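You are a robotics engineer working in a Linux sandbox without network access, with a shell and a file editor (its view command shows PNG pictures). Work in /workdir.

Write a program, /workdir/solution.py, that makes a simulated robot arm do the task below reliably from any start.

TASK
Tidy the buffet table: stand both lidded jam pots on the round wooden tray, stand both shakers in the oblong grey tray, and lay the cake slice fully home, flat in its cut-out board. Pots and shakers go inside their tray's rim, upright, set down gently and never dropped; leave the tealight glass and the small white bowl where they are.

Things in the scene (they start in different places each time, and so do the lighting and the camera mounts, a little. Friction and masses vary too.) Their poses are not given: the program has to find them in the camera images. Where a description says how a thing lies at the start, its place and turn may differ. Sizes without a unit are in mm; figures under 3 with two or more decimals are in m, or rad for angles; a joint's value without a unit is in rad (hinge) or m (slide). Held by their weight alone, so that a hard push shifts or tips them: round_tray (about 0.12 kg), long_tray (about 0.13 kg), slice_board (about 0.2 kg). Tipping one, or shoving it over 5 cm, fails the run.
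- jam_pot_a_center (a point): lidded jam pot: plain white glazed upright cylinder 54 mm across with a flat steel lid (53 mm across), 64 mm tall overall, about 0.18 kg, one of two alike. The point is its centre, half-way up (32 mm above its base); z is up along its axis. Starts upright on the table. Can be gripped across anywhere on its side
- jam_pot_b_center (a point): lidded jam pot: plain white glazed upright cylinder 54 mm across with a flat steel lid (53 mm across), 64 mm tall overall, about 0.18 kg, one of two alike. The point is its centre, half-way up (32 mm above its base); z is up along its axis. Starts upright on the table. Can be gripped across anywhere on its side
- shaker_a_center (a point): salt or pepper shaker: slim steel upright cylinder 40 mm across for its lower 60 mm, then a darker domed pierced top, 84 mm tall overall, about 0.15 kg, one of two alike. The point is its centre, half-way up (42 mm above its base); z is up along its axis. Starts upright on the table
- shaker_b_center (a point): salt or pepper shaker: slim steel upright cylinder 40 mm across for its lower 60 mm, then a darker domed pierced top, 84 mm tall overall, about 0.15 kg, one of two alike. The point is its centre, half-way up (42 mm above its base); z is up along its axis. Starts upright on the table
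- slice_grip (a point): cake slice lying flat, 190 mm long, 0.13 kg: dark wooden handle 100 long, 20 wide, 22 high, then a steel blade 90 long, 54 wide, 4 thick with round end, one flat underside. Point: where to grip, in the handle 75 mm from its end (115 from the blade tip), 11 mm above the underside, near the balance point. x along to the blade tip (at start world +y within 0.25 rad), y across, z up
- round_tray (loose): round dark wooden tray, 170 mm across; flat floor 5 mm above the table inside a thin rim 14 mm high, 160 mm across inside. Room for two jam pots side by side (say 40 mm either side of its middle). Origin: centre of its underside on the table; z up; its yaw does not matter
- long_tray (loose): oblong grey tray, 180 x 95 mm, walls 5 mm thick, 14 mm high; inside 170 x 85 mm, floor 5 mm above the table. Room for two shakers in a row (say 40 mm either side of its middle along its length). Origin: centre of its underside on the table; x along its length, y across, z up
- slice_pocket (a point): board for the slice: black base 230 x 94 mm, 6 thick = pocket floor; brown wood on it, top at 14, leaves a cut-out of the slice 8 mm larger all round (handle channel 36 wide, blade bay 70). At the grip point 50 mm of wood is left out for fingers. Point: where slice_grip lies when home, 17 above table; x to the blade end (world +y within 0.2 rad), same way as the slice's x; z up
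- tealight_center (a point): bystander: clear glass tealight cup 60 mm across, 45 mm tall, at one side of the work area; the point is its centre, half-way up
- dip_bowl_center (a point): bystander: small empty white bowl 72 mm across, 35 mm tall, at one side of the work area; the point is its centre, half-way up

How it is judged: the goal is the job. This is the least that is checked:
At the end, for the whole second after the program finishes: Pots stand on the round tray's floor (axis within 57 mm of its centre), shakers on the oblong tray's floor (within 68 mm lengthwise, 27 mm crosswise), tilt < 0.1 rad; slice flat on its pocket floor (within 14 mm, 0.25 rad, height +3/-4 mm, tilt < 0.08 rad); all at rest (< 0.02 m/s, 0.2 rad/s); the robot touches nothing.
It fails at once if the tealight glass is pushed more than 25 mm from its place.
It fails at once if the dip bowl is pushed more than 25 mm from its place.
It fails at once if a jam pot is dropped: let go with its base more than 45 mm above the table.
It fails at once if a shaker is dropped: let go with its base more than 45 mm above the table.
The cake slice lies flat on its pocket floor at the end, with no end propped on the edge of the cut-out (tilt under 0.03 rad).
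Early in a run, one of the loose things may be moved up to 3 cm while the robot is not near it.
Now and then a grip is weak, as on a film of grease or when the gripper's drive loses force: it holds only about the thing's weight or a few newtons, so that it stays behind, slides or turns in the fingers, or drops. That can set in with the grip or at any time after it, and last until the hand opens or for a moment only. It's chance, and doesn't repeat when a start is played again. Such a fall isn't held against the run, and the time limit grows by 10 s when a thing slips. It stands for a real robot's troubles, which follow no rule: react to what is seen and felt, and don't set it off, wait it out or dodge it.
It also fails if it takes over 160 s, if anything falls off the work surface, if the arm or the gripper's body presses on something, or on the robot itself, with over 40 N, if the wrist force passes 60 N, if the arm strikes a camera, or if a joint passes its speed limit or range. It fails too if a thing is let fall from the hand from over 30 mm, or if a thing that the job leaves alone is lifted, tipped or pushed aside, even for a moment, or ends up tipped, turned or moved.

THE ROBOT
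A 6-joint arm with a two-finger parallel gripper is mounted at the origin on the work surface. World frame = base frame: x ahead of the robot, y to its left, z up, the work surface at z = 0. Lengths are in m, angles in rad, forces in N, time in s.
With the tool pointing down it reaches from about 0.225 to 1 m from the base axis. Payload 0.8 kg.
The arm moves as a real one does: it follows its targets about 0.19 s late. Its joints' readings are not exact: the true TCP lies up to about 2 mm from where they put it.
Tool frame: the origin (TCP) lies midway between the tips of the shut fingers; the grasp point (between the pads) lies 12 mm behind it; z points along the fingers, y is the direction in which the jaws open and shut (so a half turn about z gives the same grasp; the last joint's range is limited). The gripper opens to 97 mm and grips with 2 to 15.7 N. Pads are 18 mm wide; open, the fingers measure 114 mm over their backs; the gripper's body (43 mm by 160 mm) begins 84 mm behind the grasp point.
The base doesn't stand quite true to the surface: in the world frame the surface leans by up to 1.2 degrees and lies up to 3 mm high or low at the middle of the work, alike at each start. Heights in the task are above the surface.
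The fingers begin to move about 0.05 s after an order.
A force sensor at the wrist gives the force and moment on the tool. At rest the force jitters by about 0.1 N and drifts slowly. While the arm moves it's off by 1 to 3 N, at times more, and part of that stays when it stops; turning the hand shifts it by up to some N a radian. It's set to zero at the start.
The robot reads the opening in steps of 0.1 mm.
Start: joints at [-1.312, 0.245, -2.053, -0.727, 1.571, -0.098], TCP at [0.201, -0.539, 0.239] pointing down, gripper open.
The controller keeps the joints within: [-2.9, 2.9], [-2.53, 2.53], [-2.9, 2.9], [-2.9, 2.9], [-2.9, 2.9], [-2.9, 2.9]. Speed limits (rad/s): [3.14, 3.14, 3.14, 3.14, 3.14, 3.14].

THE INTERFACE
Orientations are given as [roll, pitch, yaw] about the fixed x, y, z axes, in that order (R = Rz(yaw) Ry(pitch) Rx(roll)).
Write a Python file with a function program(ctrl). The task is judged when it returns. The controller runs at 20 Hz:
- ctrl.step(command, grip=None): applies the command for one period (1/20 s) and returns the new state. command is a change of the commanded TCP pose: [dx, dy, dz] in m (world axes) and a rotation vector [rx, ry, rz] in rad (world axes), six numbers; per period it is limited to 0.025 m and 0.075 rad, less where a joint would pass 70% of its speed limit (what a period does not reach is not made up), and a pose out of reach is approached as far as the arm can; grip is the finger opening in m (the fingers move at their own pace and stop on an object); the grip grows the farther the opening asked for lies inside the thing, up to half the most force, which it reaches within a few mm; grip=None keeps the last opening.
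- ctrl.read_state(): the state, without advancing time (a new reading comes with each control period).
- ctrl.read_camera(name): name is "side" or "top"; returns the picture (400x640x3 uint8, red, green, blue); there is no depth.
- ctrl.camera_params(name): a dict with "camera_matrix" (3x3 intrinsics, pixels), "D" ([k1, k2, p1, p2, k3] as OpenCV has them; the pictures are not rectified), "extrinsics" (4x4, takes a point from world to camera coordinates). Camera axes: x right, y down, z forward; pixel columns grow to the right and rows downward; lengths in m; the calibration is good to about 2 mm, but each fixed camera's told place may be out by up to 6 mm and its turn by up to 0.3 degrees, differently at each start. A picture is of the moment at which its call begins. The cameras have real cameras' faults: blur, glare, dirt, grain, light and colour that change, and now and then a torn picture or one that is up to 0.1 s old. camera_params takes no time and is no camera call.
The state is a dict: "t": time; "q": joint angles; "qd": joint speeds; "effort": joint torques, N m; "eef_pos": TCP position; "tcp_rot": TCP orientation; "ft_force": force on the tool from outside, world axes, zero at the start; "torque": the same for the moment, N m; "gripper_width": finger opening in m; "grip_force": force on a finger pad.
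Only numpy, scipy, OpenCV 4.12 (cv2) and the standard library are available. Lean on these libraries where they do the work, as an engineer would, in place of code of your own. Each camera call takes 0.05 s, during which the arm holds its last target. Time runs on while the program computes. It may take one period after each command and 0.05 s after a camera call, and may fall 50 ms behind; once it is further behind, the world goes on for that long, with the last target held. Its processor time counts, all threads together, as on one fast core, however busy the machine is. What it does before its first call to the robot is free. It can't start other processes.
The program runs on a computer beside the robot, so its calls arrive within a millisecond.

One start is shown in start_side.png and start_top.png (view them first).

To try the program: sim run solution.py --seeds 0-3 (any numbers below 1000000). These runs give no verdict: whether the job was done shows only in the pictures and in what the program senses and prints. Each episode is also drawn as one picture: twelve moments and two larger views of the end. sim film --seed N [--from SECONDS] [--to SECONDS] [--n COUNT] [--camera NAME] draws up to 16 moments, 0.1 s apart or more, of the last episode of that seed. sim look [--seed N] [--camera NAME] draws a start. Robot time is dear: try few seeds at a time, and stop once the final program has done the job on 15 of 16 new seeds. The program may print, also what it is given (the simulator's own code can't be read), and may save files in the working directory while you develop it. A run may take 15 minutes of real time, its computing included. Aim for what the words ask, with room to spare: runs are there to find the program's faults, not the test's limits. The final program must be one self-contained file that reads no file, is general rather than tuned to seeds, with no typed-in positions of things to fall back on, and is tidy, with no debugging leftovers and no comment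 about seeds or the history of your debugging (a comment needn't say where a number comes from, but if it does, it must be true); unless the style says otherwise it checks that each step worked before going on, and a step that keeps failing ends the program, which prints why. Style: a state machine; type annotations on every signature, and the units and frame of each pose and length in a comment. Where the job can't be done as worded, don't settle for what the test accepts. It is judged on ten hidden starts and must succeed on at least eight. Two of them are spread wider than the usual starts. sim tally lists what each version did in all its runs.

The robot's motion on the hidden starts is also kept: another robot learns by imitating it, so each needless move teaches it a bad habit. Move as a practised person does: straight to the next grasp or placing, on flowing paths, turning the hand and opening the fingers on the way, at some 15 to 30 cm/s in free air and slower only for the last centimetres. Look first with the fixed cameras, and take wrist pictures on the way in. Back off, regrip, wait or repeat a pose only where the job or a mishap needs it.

View /workdir/start_side.png

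View /workdir/start_top.png

```bash
cd /workdir; ls -la; sim --help; sim run --help; sim look --help; nproc; python3 -c "import cv2,scipy,numpy;print(cv2.__version__,scipy.__version__,numpy.__version__)"
```

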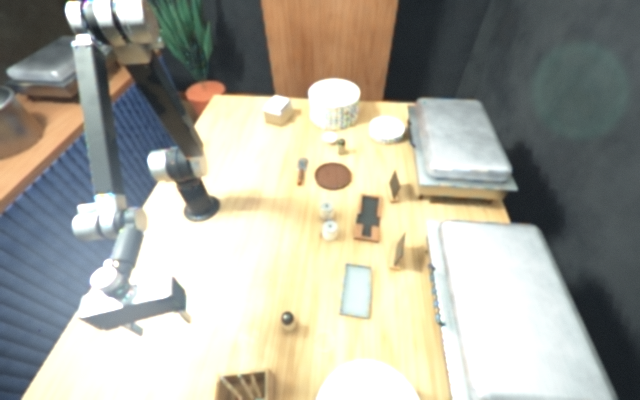

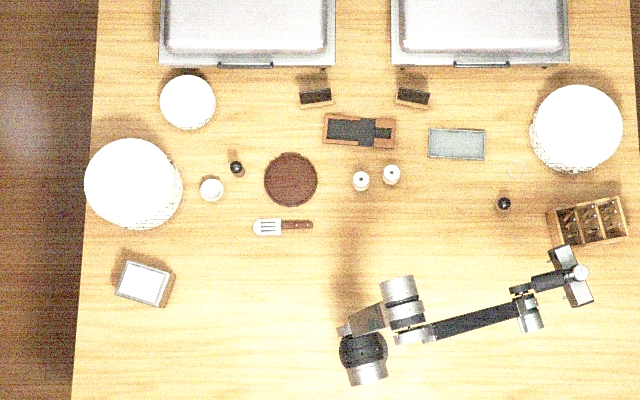

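```text
total 764
drwxr-xr-x  3 agent agent   4096 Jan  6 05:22 .
drwxr-xr-x 23 root  root    4096 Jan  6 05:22 ..
drwxr-xr-x  2 agent agent   4096 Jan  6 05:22 pics
-rw-r--r--  1 agent agent 275492 Jan  1  1970 start_side.png
-rw-r--r--  1 agent agent 488534 Jan  1  1970 start_top.png
usage: sim [-h] {run,look,film,tally} ...

positional arguments:
  {run,look,film,tally}

options:
  -h, --help            show this help message and exit
usage: sim run [-h] [--seeds SEEDS] [--film] program

positional arguments:
  program

options:
  -h, --help     show this help message and exit
  --seeds SEEDS
  --film
usage: sim look [-h] [--seed SEED] [--camera CAMERA]

options:
  -h, --help       show this help message and exit
  --seed SEED
  --camera CAMERA
4
4.12.0 1.16.1 2.3.5
```

```bash
cd /workdir; sim look --seed 1; sim look --seed 2 --camera top; ls -la pics; sim tally; sim film --help
```

```text
picture: /workdir/pics/look_1.png
picture: /workdir/pics/look_2.png
total 732
drwxr-xr-x 2 agent agent   4096 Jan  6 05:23 .
drwxr-xr-x 3 agent agent   4096 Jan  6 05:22 ..
-rw-r--r-- 1 agent agent 305002 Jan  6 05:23 look_1.png
-rw-r--r-- 1 agent agent 433549 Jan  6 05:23 look_2.png
no runs yet
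usage: sim film [-h] [--seed SEED] [--from START] [--to STOP] [--n N]
                [--camera CAMERA]

options:
  -h, --help       show this help message and exit
  --seed SEED
  --from START
  --to STOP
  --n N
  --camera CAMERA
```

View /workdir/pics/look_1.png

View /workdir/pics/look_2.png

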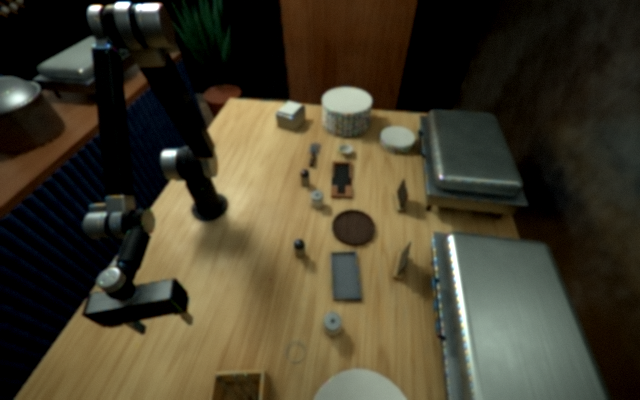

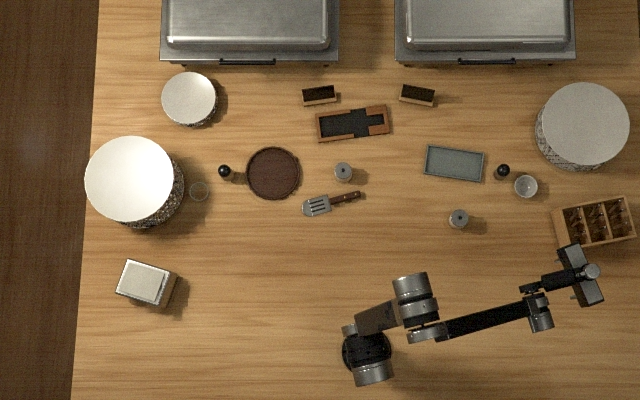

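```bash
cd /workdir; mkdir -p data dev; cat > dev/cap.py <<'E'
import numpy as np, pickle, os, time
def program(ctrl):
    d={'state':ctrl.read_state()}
    for c in ('top','side'):
        d[c+'_p']=ctrl.camera_params(c)
        d[c]=[]
    for i in range(5):
        for c in ('top','side'):
            d[c].append(ctrl.read_camera(c))
    n=len(os.listdir('/workdir/data'))
    pickle.dump(d,open('/workdir/data/cap_%d.pkl'%int(time.time()*1000),'wb'))
    np.set_printoptions(precision=4,suppress=True)
    print(d['state'],d['top_p'],d['side_p'], ctrl.read_state()['t'], dir(ctrl))
E
time sim run dev/cap.py --seeds 0-3; ls -la data pics
```

```text
seed 0: ran (1.8 s)
  peaks (forces smoothed over 0.04 s; joint_speed as a share of its limit): {'wrist_N': 0.02, 'joint_speed': 0.0}
  printed:
    {'t': 0.0, 'q': array([-1.3124,  0.2458, -2.0532, -0.7262,  1.5708, -0.0984]), 'qd': array([ 0.0004, -0.0003, -0.0011, -0.0008, -0.0009,  0.0002]), 'effort': array([  0.0444, -18.4844,   7.9701,  -1.541 ,  -0.0087,   0.0194]), 'eef_pos': array([ 0.2007, -0.5383,  0.2377]), 'tcp_rot': array([-3.1414,  0.0021, -1.214 ]), 'ft_force': array([0., 0., 0.]), 'torque': array([-0.0001, -0.0008,  0.0005]), 'grip_force': 0.0, 'gripper_width': 0.096585} {'camera_matrix': array([[760.6,   0. , 347.9],
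           [  0. , 760.6, 188.9],
           [  0. ,   0. ,   1. ]]), 'D': array([0.0874, 0.    , 0.    , 0.    , 0.    ]), 'extrinsics': array([[ 0.0109, -0.9999,  0.0088,  0.0244],
           [-0.9811, -0.0124, -0.1931,  0.4928],
           [ 0.1932, -0.0066, -0.9811,  2.3145],
           [ 0.    ,  0.    ,  0.    ,  1.    ]])} {'camera_matrix': array([[290.2   ,   0.    , 323.3889],
           [  0.    , 290.2   , 203.0111],
           [  0.    ,   0.    ,   1.    ]]), 'D': array([0., 0., 0., 0., 0.]), 'extrinsics': array([[ 0.9938,  0.111 , -0.0078, -0.495 ],
           [ 0.0805, -0.7652, -0.6388,  0.0186],
           [-0.0769,  0.6342, -0.7694,  1.2182],
           [ 0.    ,  0.    ,  0.    ,  1.    ]])} 0.5 ['MotionError', '__class__', '__delattr__', '__dict__', '__dir__', '__doc__', '__eq__', '__format__', '__ge__', '__getattribute__', '__getstate__', '__gt__', '__hash__', '__init__', '__init_subclass__', '__le__', '__lt__', '__module__', '__ne__', '__new__', '__reduce__', '__reduce_ex__', '__repr__', '__setattr__', '__sizeof__', '__str__', '__subclasshook__', '__weakref__', 'camera_params', 'read_camera', 'read_state', 'step']
seed 1: ran (1.8 s)
  peaks (forces smoothed over 0.04 s; joint_speed as a share of its limit): {'wrist_N': 0.02, 'joint_speed': 0.0}
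  printed:
    {'t': 0.0, 'q': array([-1.3124,  0.2458, -2.0532, -0.7262,  1.5708, -0.0984]), 'qd': array([-0.0002,  0.0001, -0.001 , -0.0005,  0.0007,  0.001 ]), 'effort': array([  0.055 , -18.5482,   7.9942,  -1.5337,   0.0449,   0.0452]), 'eef_pos': array([ 0.2007, -0.5383,  0.2377]), 'tcp_rot': array([-3.1414,  0.0021, -1.214 ]), 'ft_force': array([0., 0., 0.]), 'torque': array([0.0096, 0.0064, 0.0036]), 'grip_force': 0.0, 'gripper_width': 0.096585} {'camera_matrix': array([[760.6,   0. , 347.9],
           [  0. , 760.6, 188.9],
           [  0. ,   0. ,   1. ]]), 'D': array([0.0874, 0.    , 0.    , 0.    , 0.    ]), 'extrinsics': array([[ 0.014 , -0.9997,  0.019 ,  0.0211],
           [-0.9803, -0.0175, -0.1969,  0.4981],
           [ 0.1972, -0.0159, -0.9802,  2.2952],
           [ 0.    ,  0.    ,  0.    ,  1.    ]])} {'camera_matrix': array([[290.2   ,   0.    , 323.3889],
           [  0.    , 290.2   , 203.0111],
           [  0.    ,   0.    ,   1.    ]]), 'D': array([0., 0., 0., 0., 0.]), 'extrinsics': array([[ 0.9878,  0.156 , -0.0036, -0.4798],
           [ 0.1161, -0.7499, -0.6513,  0.0139],
           [-0.1042,  0.6429, -0.7588,  1.2306],
           [ 0.    ,  0.    ,  0.    ,  1.    ]])} 0.5 ['MotionError', '__class__', '__delattr__', '__dict__', '__dir__', '__doc__', '__eq__', '__format__', '__ge__', '__getattribute__', '__getstate__', '__gt__', '__hash__', '__init__', '__init_subclass__', '__le__', '__lt__', '__module__', '__ne__', '__new__', '__reduce__', '__reduce_ex__', '__repr__', '__setattr__', '__sizeof__', '__str__', '__subclasshook__', '__weakref__', 'camera_params', 'read_camera', 'read_state', 'step']
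seed 2: ran (1.8 s)
  peaks (forces smoothed over 0.04 s; joint_speed as a share of its limit): {'wrist_N': 0.02, 'joint_speed': 0.0}
  printed:
    {'t': 0.0, 'q': array([-1.3124,  0.2458, -2.0532, -0.7262,  1.5708, -0.0984]), 'qd': array([-0.0003, -0.0005,  0.0003, -0.0001,  0.0003, -0.0004]), 'effort': array([  0.0446, -18.591 ,   7.9682,  -1.5419,  -0.0043,  -0.035 ]), 'eef_pos': array([ 0.2007, -0.5383,  0.2377]), 'tcp_rot': array([-3.1414,  0.0021, -1.214 ]), 'ft_force': array([0., 0., 0.]), 'torque': array([-0.0001,  0.0014,  0.0011]), 'grip_force': 0.0, 'gripper_width': 0.096585} {'camera_matrix': array([[760.6,   0. , 347.9],
           [  0. , 760.6, 188.9],
           [  0. ,   0. ,   1. ]]), 'D': array([0.0874, 0.    , 0.    , 0.    , 0.    ]), 'extrinsics': array([[ 0.0023, -1.    , -0.0085,  0.0574],
           [-0.9808, -0.0006, -0.1948,  0.4903],
           [ 0.1948,  0.0088, -0.9808,  2.2971],
           [ 0.    ,  0.    ,  0.    ,  1.    ]])} {'camera_matrix': array([[290.2   ,   0.    , 323.3889],
           [  0.    , 290.2   , 203.0111],
           [  0.    ,   0.    ,   1.    ]]), 'D': array([0., 0., 0., 0., 0.]), 'extrinsics': array([[ 0.9895,  0.1427,  0.0211, -0.5003],
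           [ 0.1218, -0.7483, -0.6521,  0.0276],
           [-0.0773,  0.6479, -0.7578,  1.2148],
           [ 0.    ,  0.    ,  0.    ,  1.    ]])} 0.5 ['MotionError', '__class__', '__delattr__', '__dict__', '__dir__', '__doc__', '__eq__', '__format__', '__ge__', '__getattribute__', '__getstate__', '__gt__', '__hash__', '__init__', '__init_subclass__', '__le__', '__lt__', '__module__', '__ne__', '__new__', '__reduce__', '__reduce_ex__', '__repr__', '__setattr__', '__sizeof__', '__str__', '__subclasshook__', '__weakref__', 'camera_params', 'read_camera', 'read_state', 'step']
seed 3: ran (1.8 s)
  peaks (forces smoothed over 0.04 s; joint_speed as a share of its limit): {'wrist_N': 0.02, 'joint_speed': 0.0}
  printed:
    {'t': 0.0, 'q': array([-1.3124,  0.2458, -2.0532, -0.7262,  1.5708, -0.0984]), 'qd': array([-0.0004,  0.0003, -0.0002,  0.    , -0.0004, -0.0002]), 'effort': array([  0.004 , -18.6629,   7.9573,  -1.4874,   0.0186,  -0.007 ]), 'eef_pos': array([ 0.2007, -0.5383,  0.2377]), 'tcp_rot': array([-3.1414,  0.0021, -1.214 ]), 'ft_force': array([0., 0., 0.]), 'torque': array([-0.0075,  0.0012,  0.0058]), 'grip_force': 0.0, 'gripper_width': 0.096585} {'camera_matrix': array([[760.6,   0. , 347.9],
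           [  0. , 760.6, 188.9],
           [  0. ,   0. ,   1. ]]), 'D': array([0.0874, 0.    , 0.    , 0.    , 0.    ]), 'extrinsics': array([[ 0.0147, -0.9999,  0.0084,  0.0134],
           [-0.9847, -0.016 , -0.1735,  0.475 ],
           [ 0.1736, -0.0057, -0.9848,  2.3352],
           [ 0.    ,  0.    ,  0.    ,  1.    ]])} {'camera_matrix': array([[290.2   ,   0.    , 323.3889],
           [  0.    , 290.2   , 203.0111],
           [  0.    ,   0.    ,   1.    ]]), 'D': array([0., 0., 0., 0., 0.]), 'extrinsics': array([[ 0.9868,  0.1618,  0.0105, -0.4914],
           [ 0.1301, -0.7514, -0.6469,  0.008 ],
           [-0.0968,  0.6397, -0.7625,  1.2167],
           [ 0.    ,  0.    ,  0.    ,  1.    ]])} 0.5 ['MotionError', '__class__', '__delattr__', '__dict__', '__dir__', '__doc__', '__eq__', '__format__', '__ge__', '__getattribute__', '__getstate__', '__gt__', '__hash__', '__init__', '__init_subclass__', '__le__', '__lt__', '__module__', '__ne__', '__new__', '__reduce__', '__reduce_ex__', '__repr__', '__setattr__', '__sizeof__', '__str__', '__subclasshook__', '__weakref__', 'camera_params', 'read_camera', 'read_state', 'step']
4 run
data:
total 30024
drwxr-xr-x 2 agent agent    4096 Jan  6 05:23 .
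drwxr-xr-x 5 agent agent    4096 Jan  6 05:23 ..
-rw-r--r-- 1 agent agent 7681971 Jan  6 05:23 cap_1799213006923.pkl
-rw-r--r-- 1 agent agent 7681971 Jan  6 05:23 cap_1799213007134.pkl
-rw-r--r-- 1 agent agent 7681971 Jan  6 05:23 cap_1799213007560.pkl
-rw-r--r-- 1 agent agent 7681971 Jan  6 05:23 cap_1799213008047.pkl

pics:
total 732
drwxr-xr-x 2 agent agent   4096 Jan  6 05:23 .
drwxr-xr-x 5 agent agent   4096 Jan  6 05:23 ..
-rw-r--r-- 1 agent agent 305002 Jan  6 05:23 look_1.png
-rw-r--r-- 1 agent agent 433549 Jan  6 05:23 look_2.png

real	0m6.407s
user	0m0.024s
sys	0m0.004s
```

```bash
cd /workdir; cat > dev/v.py <<'E'
import pickle,glob,cv2,numpy as np
fs=sorted(glob.glob('data/cap*.pkl'))
rows=[];rows2=[]
for f in fs:
    d=pickle.load(open(f,'rb'))
    E=d['top_p']['extrinsics']; print(-E[:3,:3].T@E[:3,3]); E=d['side_p']['extrinsics']; print(-E[:3,:3].T@E[:3,3])
    im=np.mean(d['top'],0).astype(np.uint8)
    print([float(x.mean().round(1)) for x in d['top']],[float(x.mean().round(1)) for x in d['side']])
    rows.append(cv2.resize(im[90:250,170:560],None,fx=4,fy=4,interpolation=cv2.INTER_CUBIC))
    im=np.mean(d['side'],0).astype(np.uint8)
    rows2.append(cv2.resize(im[120:380,260:400],None,fx=3.5,fy=3.5,interpolation=cv2.INTER_CUBIC))
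cv2.imwrite('dev/a.png',np.vstack(rows[:2])[...,::-1]);cv2.imwrite('dev/b.png',np.vstack(rows[2:])[...,::-1])
cv2.imwrite('dev/c.png',np.hstack(rows2)[...,::-1])
E
python3 dev/v.py
```

View /workdir/dev/a.png

View /workdir/dev/b.png

View /workdir/dev/c.png

```text
[0.03331197 0.03755909 2.34900597]
[ 0.58557567 -0.69497854  0.9491702 ]
[102.9, 104.5, 104.5, 104.8, 103.8] [88.7, 88.7, 88.7, 88.7, 88.8]
[0.03549717 0.0662088  2.34757472]
[ 0.60060141 -0.70594259  0.94116742]
[115.0, 114.9, 114.9, 114.9, 114.9] [58.5, 58.5, 58.9, 59.2, 59.0]
[0.06211532 0.03426467 2.38202784]
[ 0.60154979 -0.69289043  0.9380565 ]
[137.5, 137.5, 137.1, 137.1, 138.6] [32.3, 32.3, 32.3, 32.3, 32.3]
[0.03608146 0.04565458 2.36582694]
[ 0.58411042 -0.70334967  0.94527673]
[158.6, 156.4, 156.4, 155.6, 156.4] [94.9, 94.9, 94.9, 94.9, 94.9]
```

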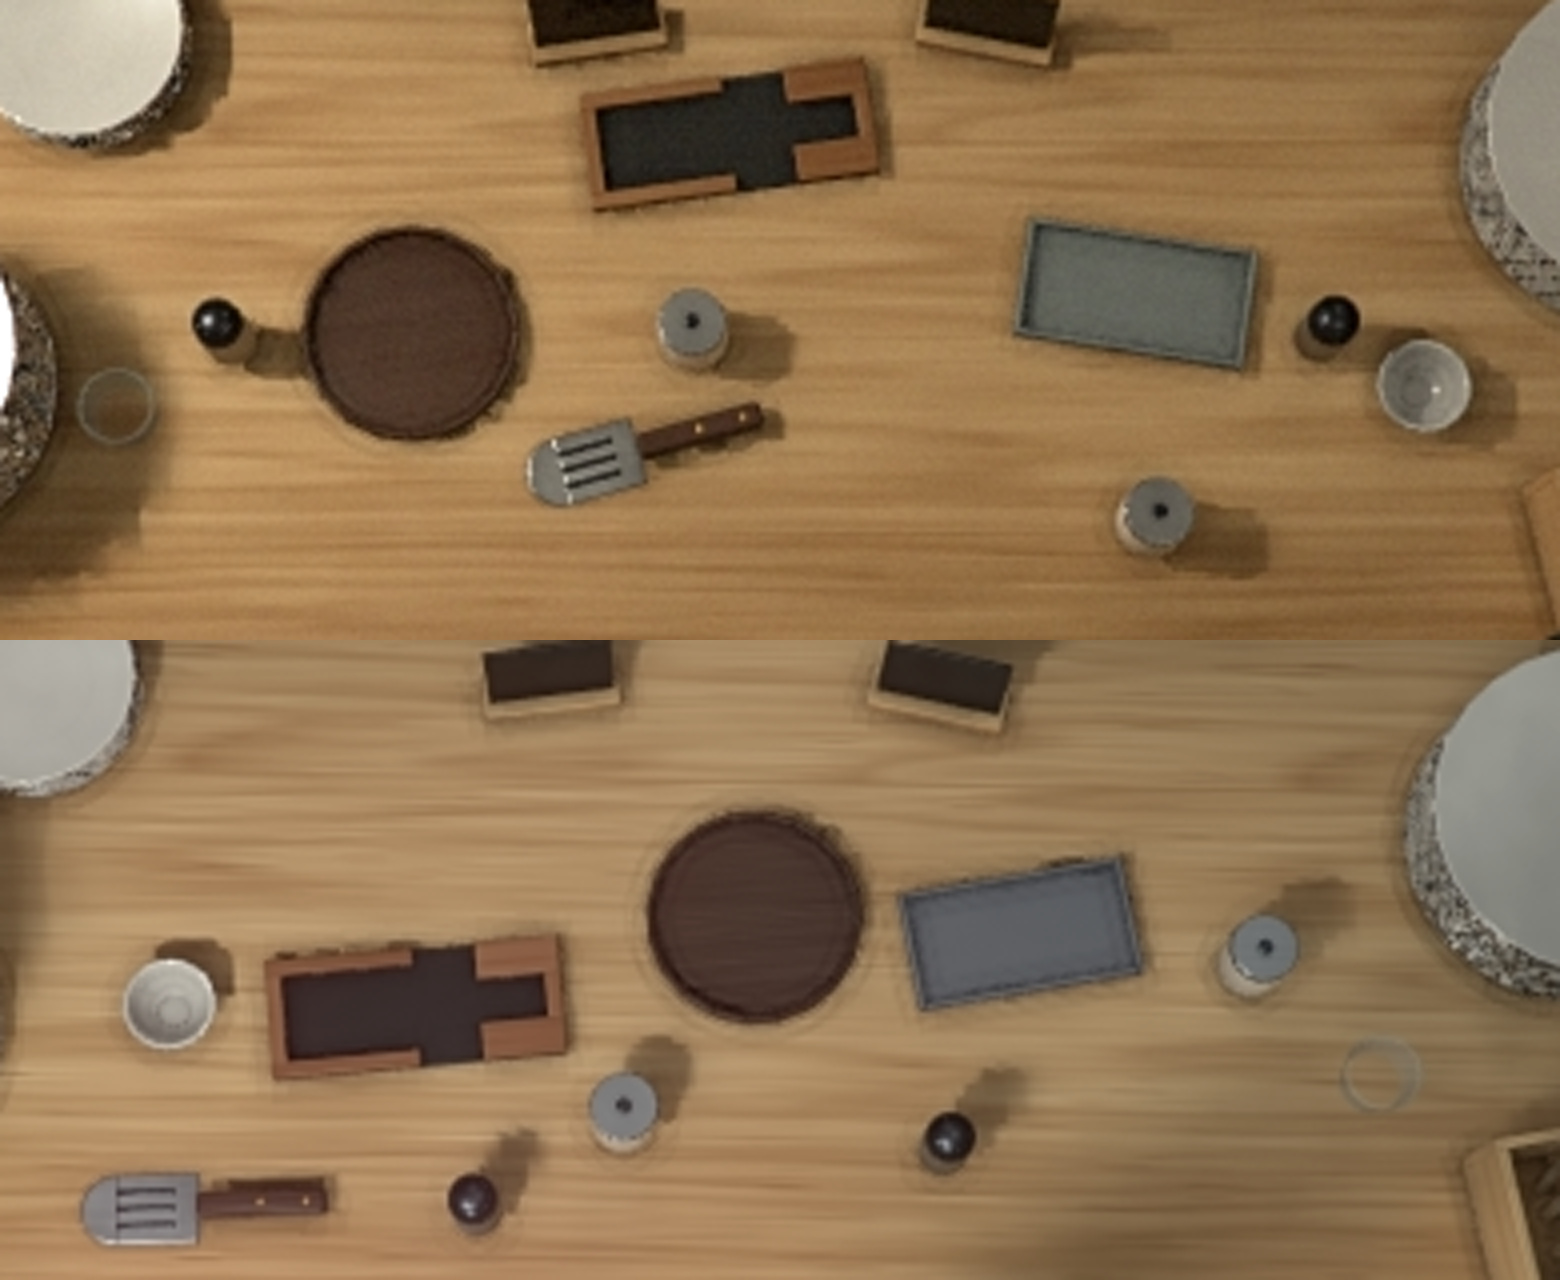

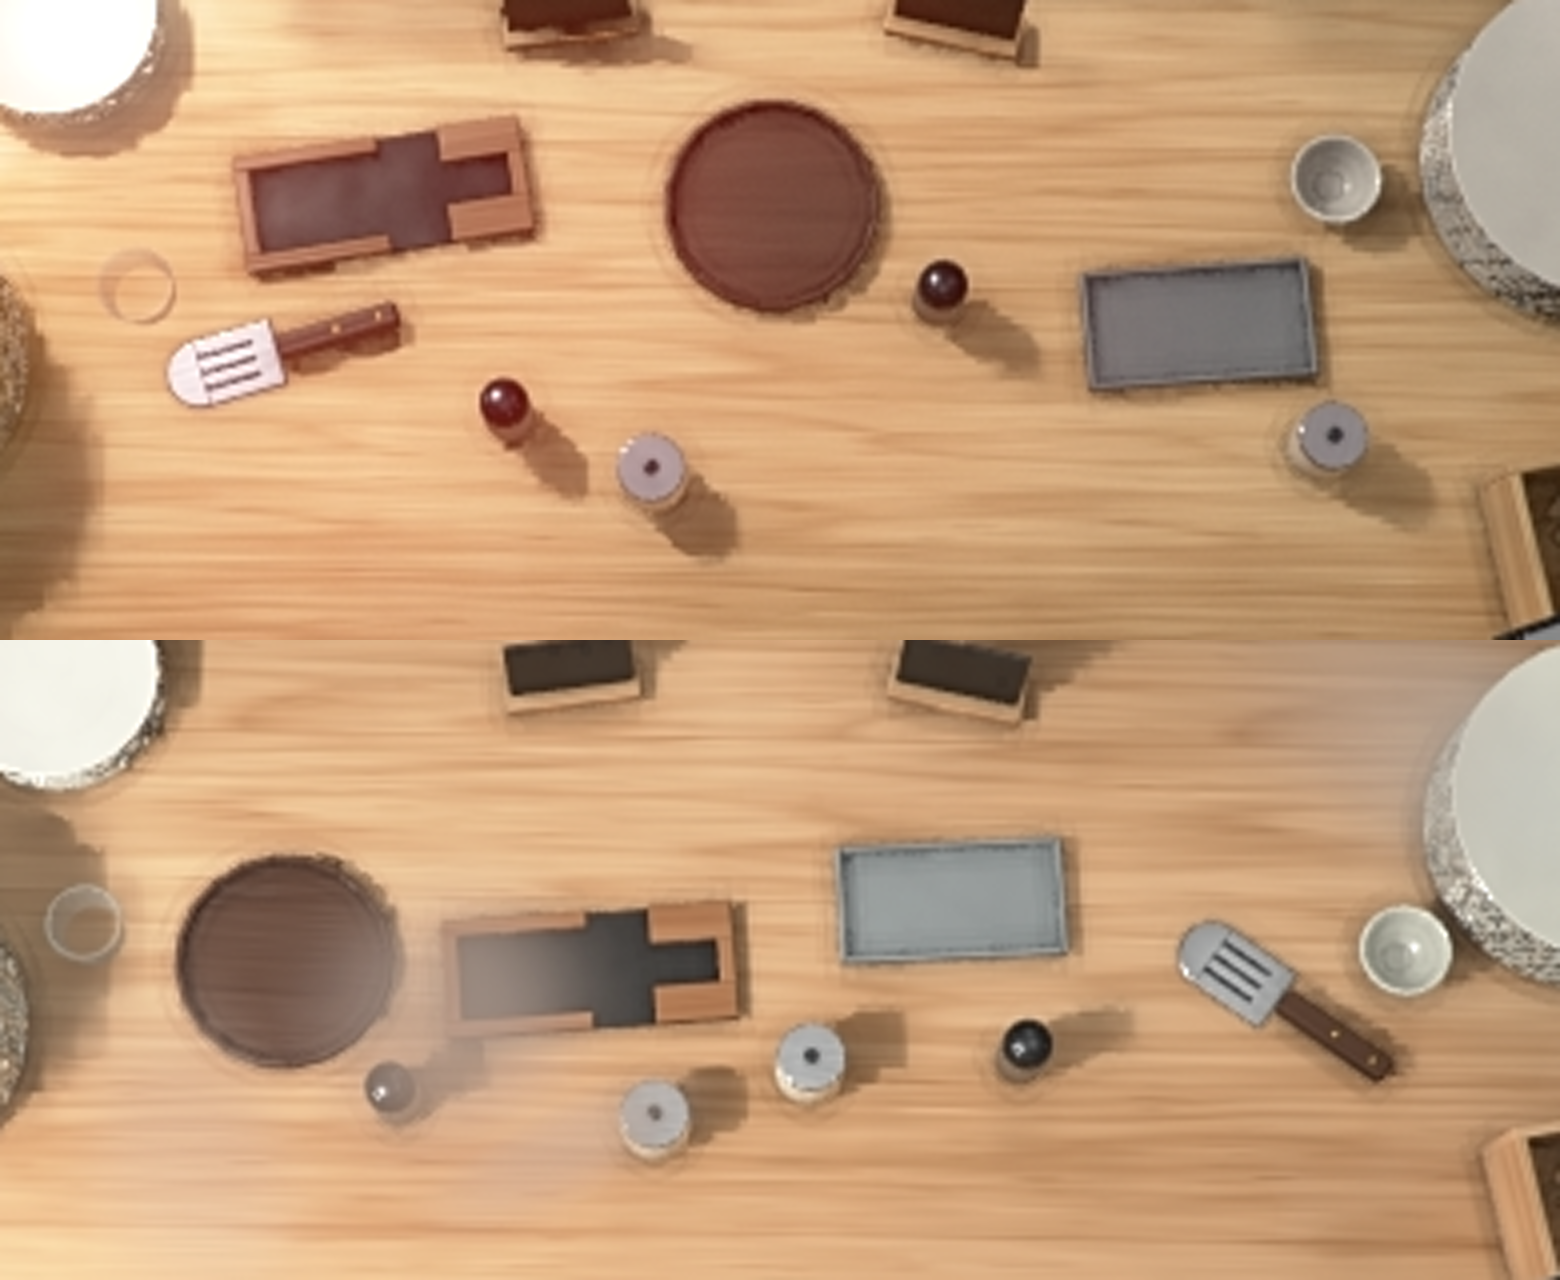

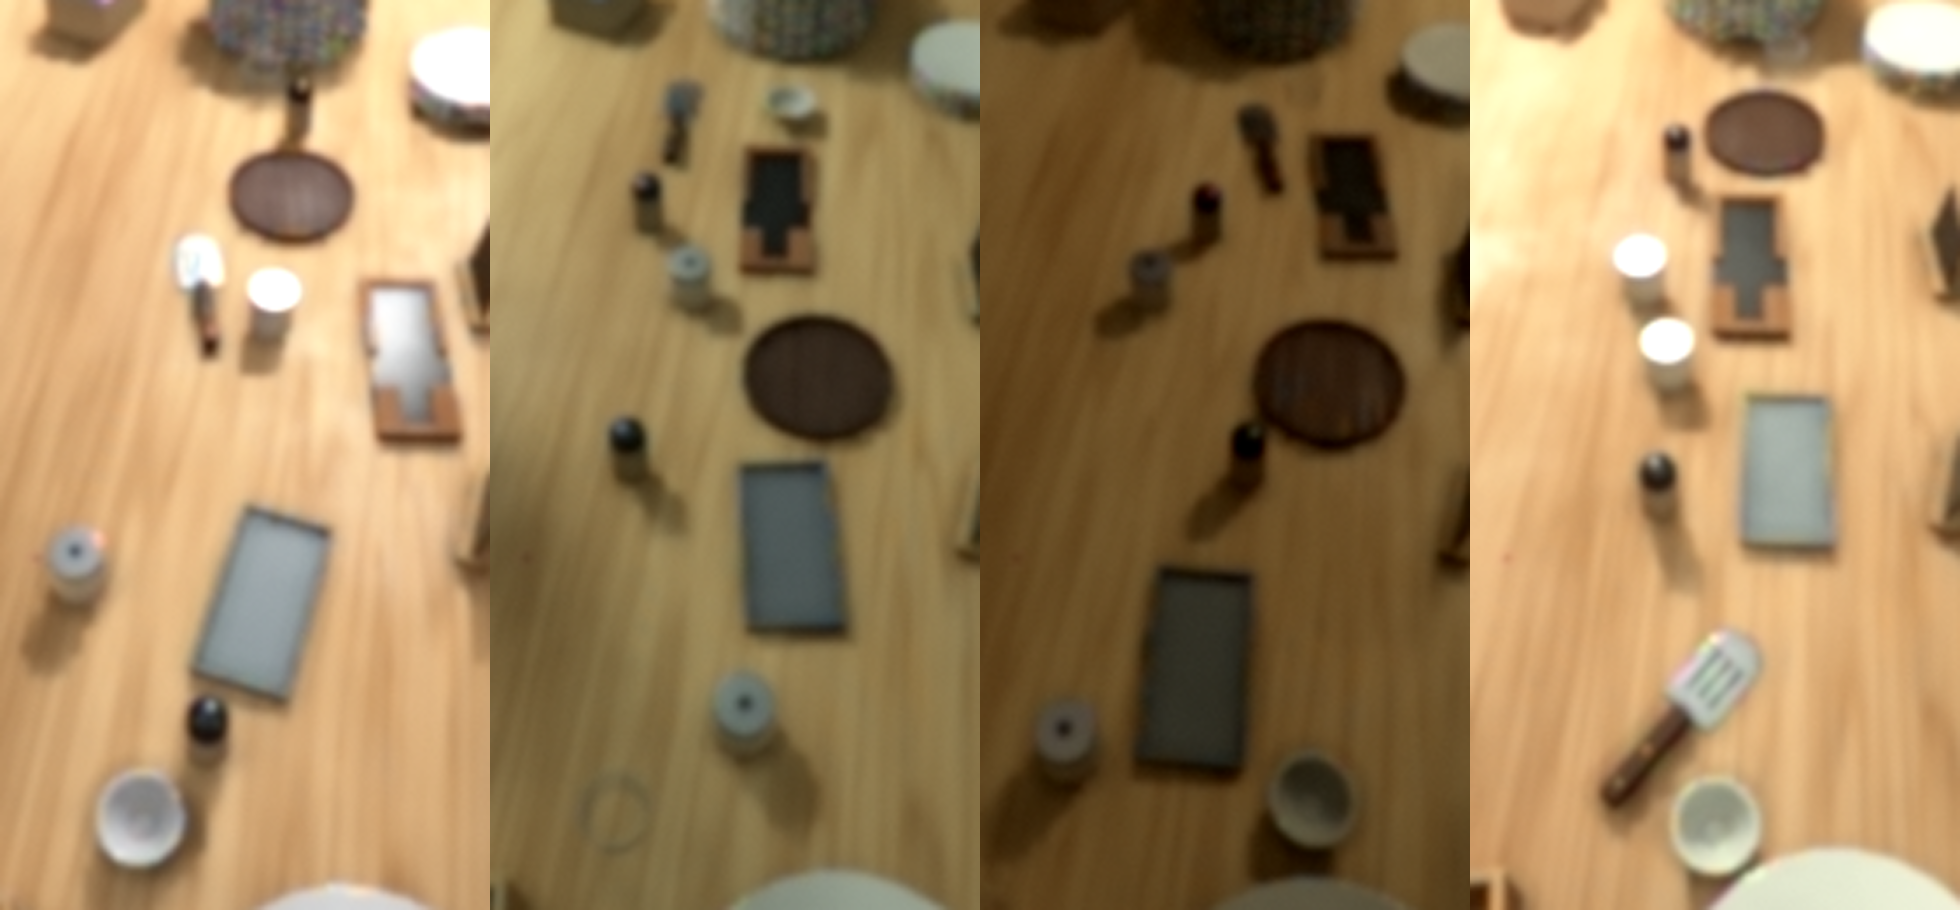

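```bash
cd /workdir; mkdir -p looks; time (for s in $(seq 0 59); do for c in top side; do sim look --seed $s --camera $c >/dev/null; mv pics/look_$s.png looks/${c}_$s.png; done; done)
python3 - <<'E'
import cv2,numpy as np
for k in range(2):
    ims=[]
    for s in range(k*30,k*30+30):
        im=cv2.imread(f'looks/top_{s}.png')[60:290,120:600].copy(); cv2.putText(im,str(s),(5,20),0,.7,(0,0,255),2); ims.append(im)
    ims+= [ims[0]*0]*2
    cv2.imwrite(f'dev/m{k}.png',np.vstack([np.hstack(ims[i*4:i*4+4]) for i in range(8)]))
E
```

View /workdir/dev/m0.png

View /workdir/dev/m1.png

```text
mv: cannot stat 'pics/look_0.png': No such file or directory
mv: cannot stat 'pics/look_0.png': No such file or directory
mv: cannot stat 'pics/look_1.png': No such file or directory
mv: cannot stat 'pics/look_2.png': No such file or directory
mv: cannot stat 'pics/look_3.png': No such file or directory
mv: cannot stat 'pics/look_4.png': No such file or directory
mv: cannot stat 'pics/look_5.png': No such file or directory
mv: cannot stat 'pics/look_6.png': No such file or directory
mv: cannot stat 'pics/look_7.png': No such file or directory
mv: cannot stat 'pics/look_8.png': No such file or directory
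mv: cannot stat 'pics/look_9.png': No such file or directory
mv: cannot stat 'pics/look_10.png': No such file or directory
mv: cannot stat 'pics/look_11.png': No such file or directory
mv: cannot stat 'pics/look_12.png': No such file or directory
mv: cannot stat 'pics/look_13.png': No such file or directory
mv: cannot stat 'pics/look_14.png': No such file or directory
mv: cannot stat 'pics/look_15.png': No such file or directory
mv: cannot stat 'pics/look_16.png': No such file or directory
mv: cannot stat 'pics/look_17.png': No such file or directory
mv: cannot stat 'pics/look_18.png': No such file or directory
mv: cannot stat 'pics/look_19.png': No such file or directory
mv: cannot stat 'pics/look_20.png': No such file or directory
mv: cannot stat 'pics/look_21.png': No such file or directory
mv: cannot stat 'pics/look_22.png': No such file or directory
mv: cannot stat 'pics/look_23.png': No such file or directory
mv: cannot stat 'pics/look_24.png': No such file or directory
mv: cannot stat 'pics/look_25.png': No such file or directory
mv: cannot stat 'pics/look_26.png': No such file or directory
mv: cannot stat 'pics/look_27.png': No such file or directory
mv: cannot stat 'pics/look_28.png': No such file or directory
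mv: cannot stat 'pics/look_29.png': No such file or directory
mv: cannot stat 'pics/look_30.png': No such file or directory
mv: cannot stat 'pics/look_31.png': No such file or directory
mv: cannot stat 'pics/look_32.png': No such file or directory
mv: cannot stat 'pics/look_33.png': No such file or directory
mv: cannot stat 'pics/look_34.png': No such file or directory
mv: cannot stat 'pics/look_35.png': No such file or directory
mv: cannot stat 'pics/look_36.png': No such file or directory
mv: cannot stat 'pics/look_37.png': No such file or directory
mv: cannot stat 'pics/look_38.png': No such file or directory
mv: cannot stat 'pics/look_39.png': No such file or directory
mv: cannot stat 'pics/look_40.png': No such file or directory
mv: cannot stat 'pics/look_41.png': No such file or directory
mv: cannot stat 'pics/look_42.png': No such file or directory
mv: cannot stat 'pics/look_43.png': No such file or directory
mv: cannot stat 'pics/look_44.png': No such file or directory
mv: cannot stat 'pics/look_45.png': No such file or directory
mv: cannot stat 'pics/look_46.png': No such file or directory
mv: cannot stat 'pics/look_47.png': No such file or directory
mv: cannot stat 'pics/look_48.png': No such file or directory
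mv: cannot stat 'pics/look_49.png': No such file or directory
mv: cannot stat 'pics/look_50.png': No such file or directory
mv: cannot stat 'pics/look_51.png': No such file or directory
mv: cannot stat 'pics/look_52.png': No such file or directory
mv: cannot stat 'pics/look_53.png': No such file or directory
mv: cannot stat 'pics/look_54.png': No such file or directory
mv: cannot stat 'pics/look_55.png': No such file or directory
mv: cannot stat 'pics/look_56.png': No such file or directory
mv: cannot stat 'pics/look_57.png': No such file or directory
mv: cannot stat 'pics/look_58.png': No such file or directory
mv: cannot stat 'pics/look_59.png': No such file or directory

real	2m14.613s
user	0m2.827s
sys	0m0.604s
[ WARN:0@0.007] global loadsave.cpp:275 findDecoder imread_('looks/top_0.png'): can't open/read file: check file path/integrity
Traceback (most recent call last):
  File "<stdin>", line 5, in <module>
TypeError: 'NoneType' object is not subscriptable
```

```text
The path /workdir/dev/m0.png does not exist. Please provide a valid path.
```

```text
The path /workdir/dev/m1.png does not exist. Please provide a valid path.
```

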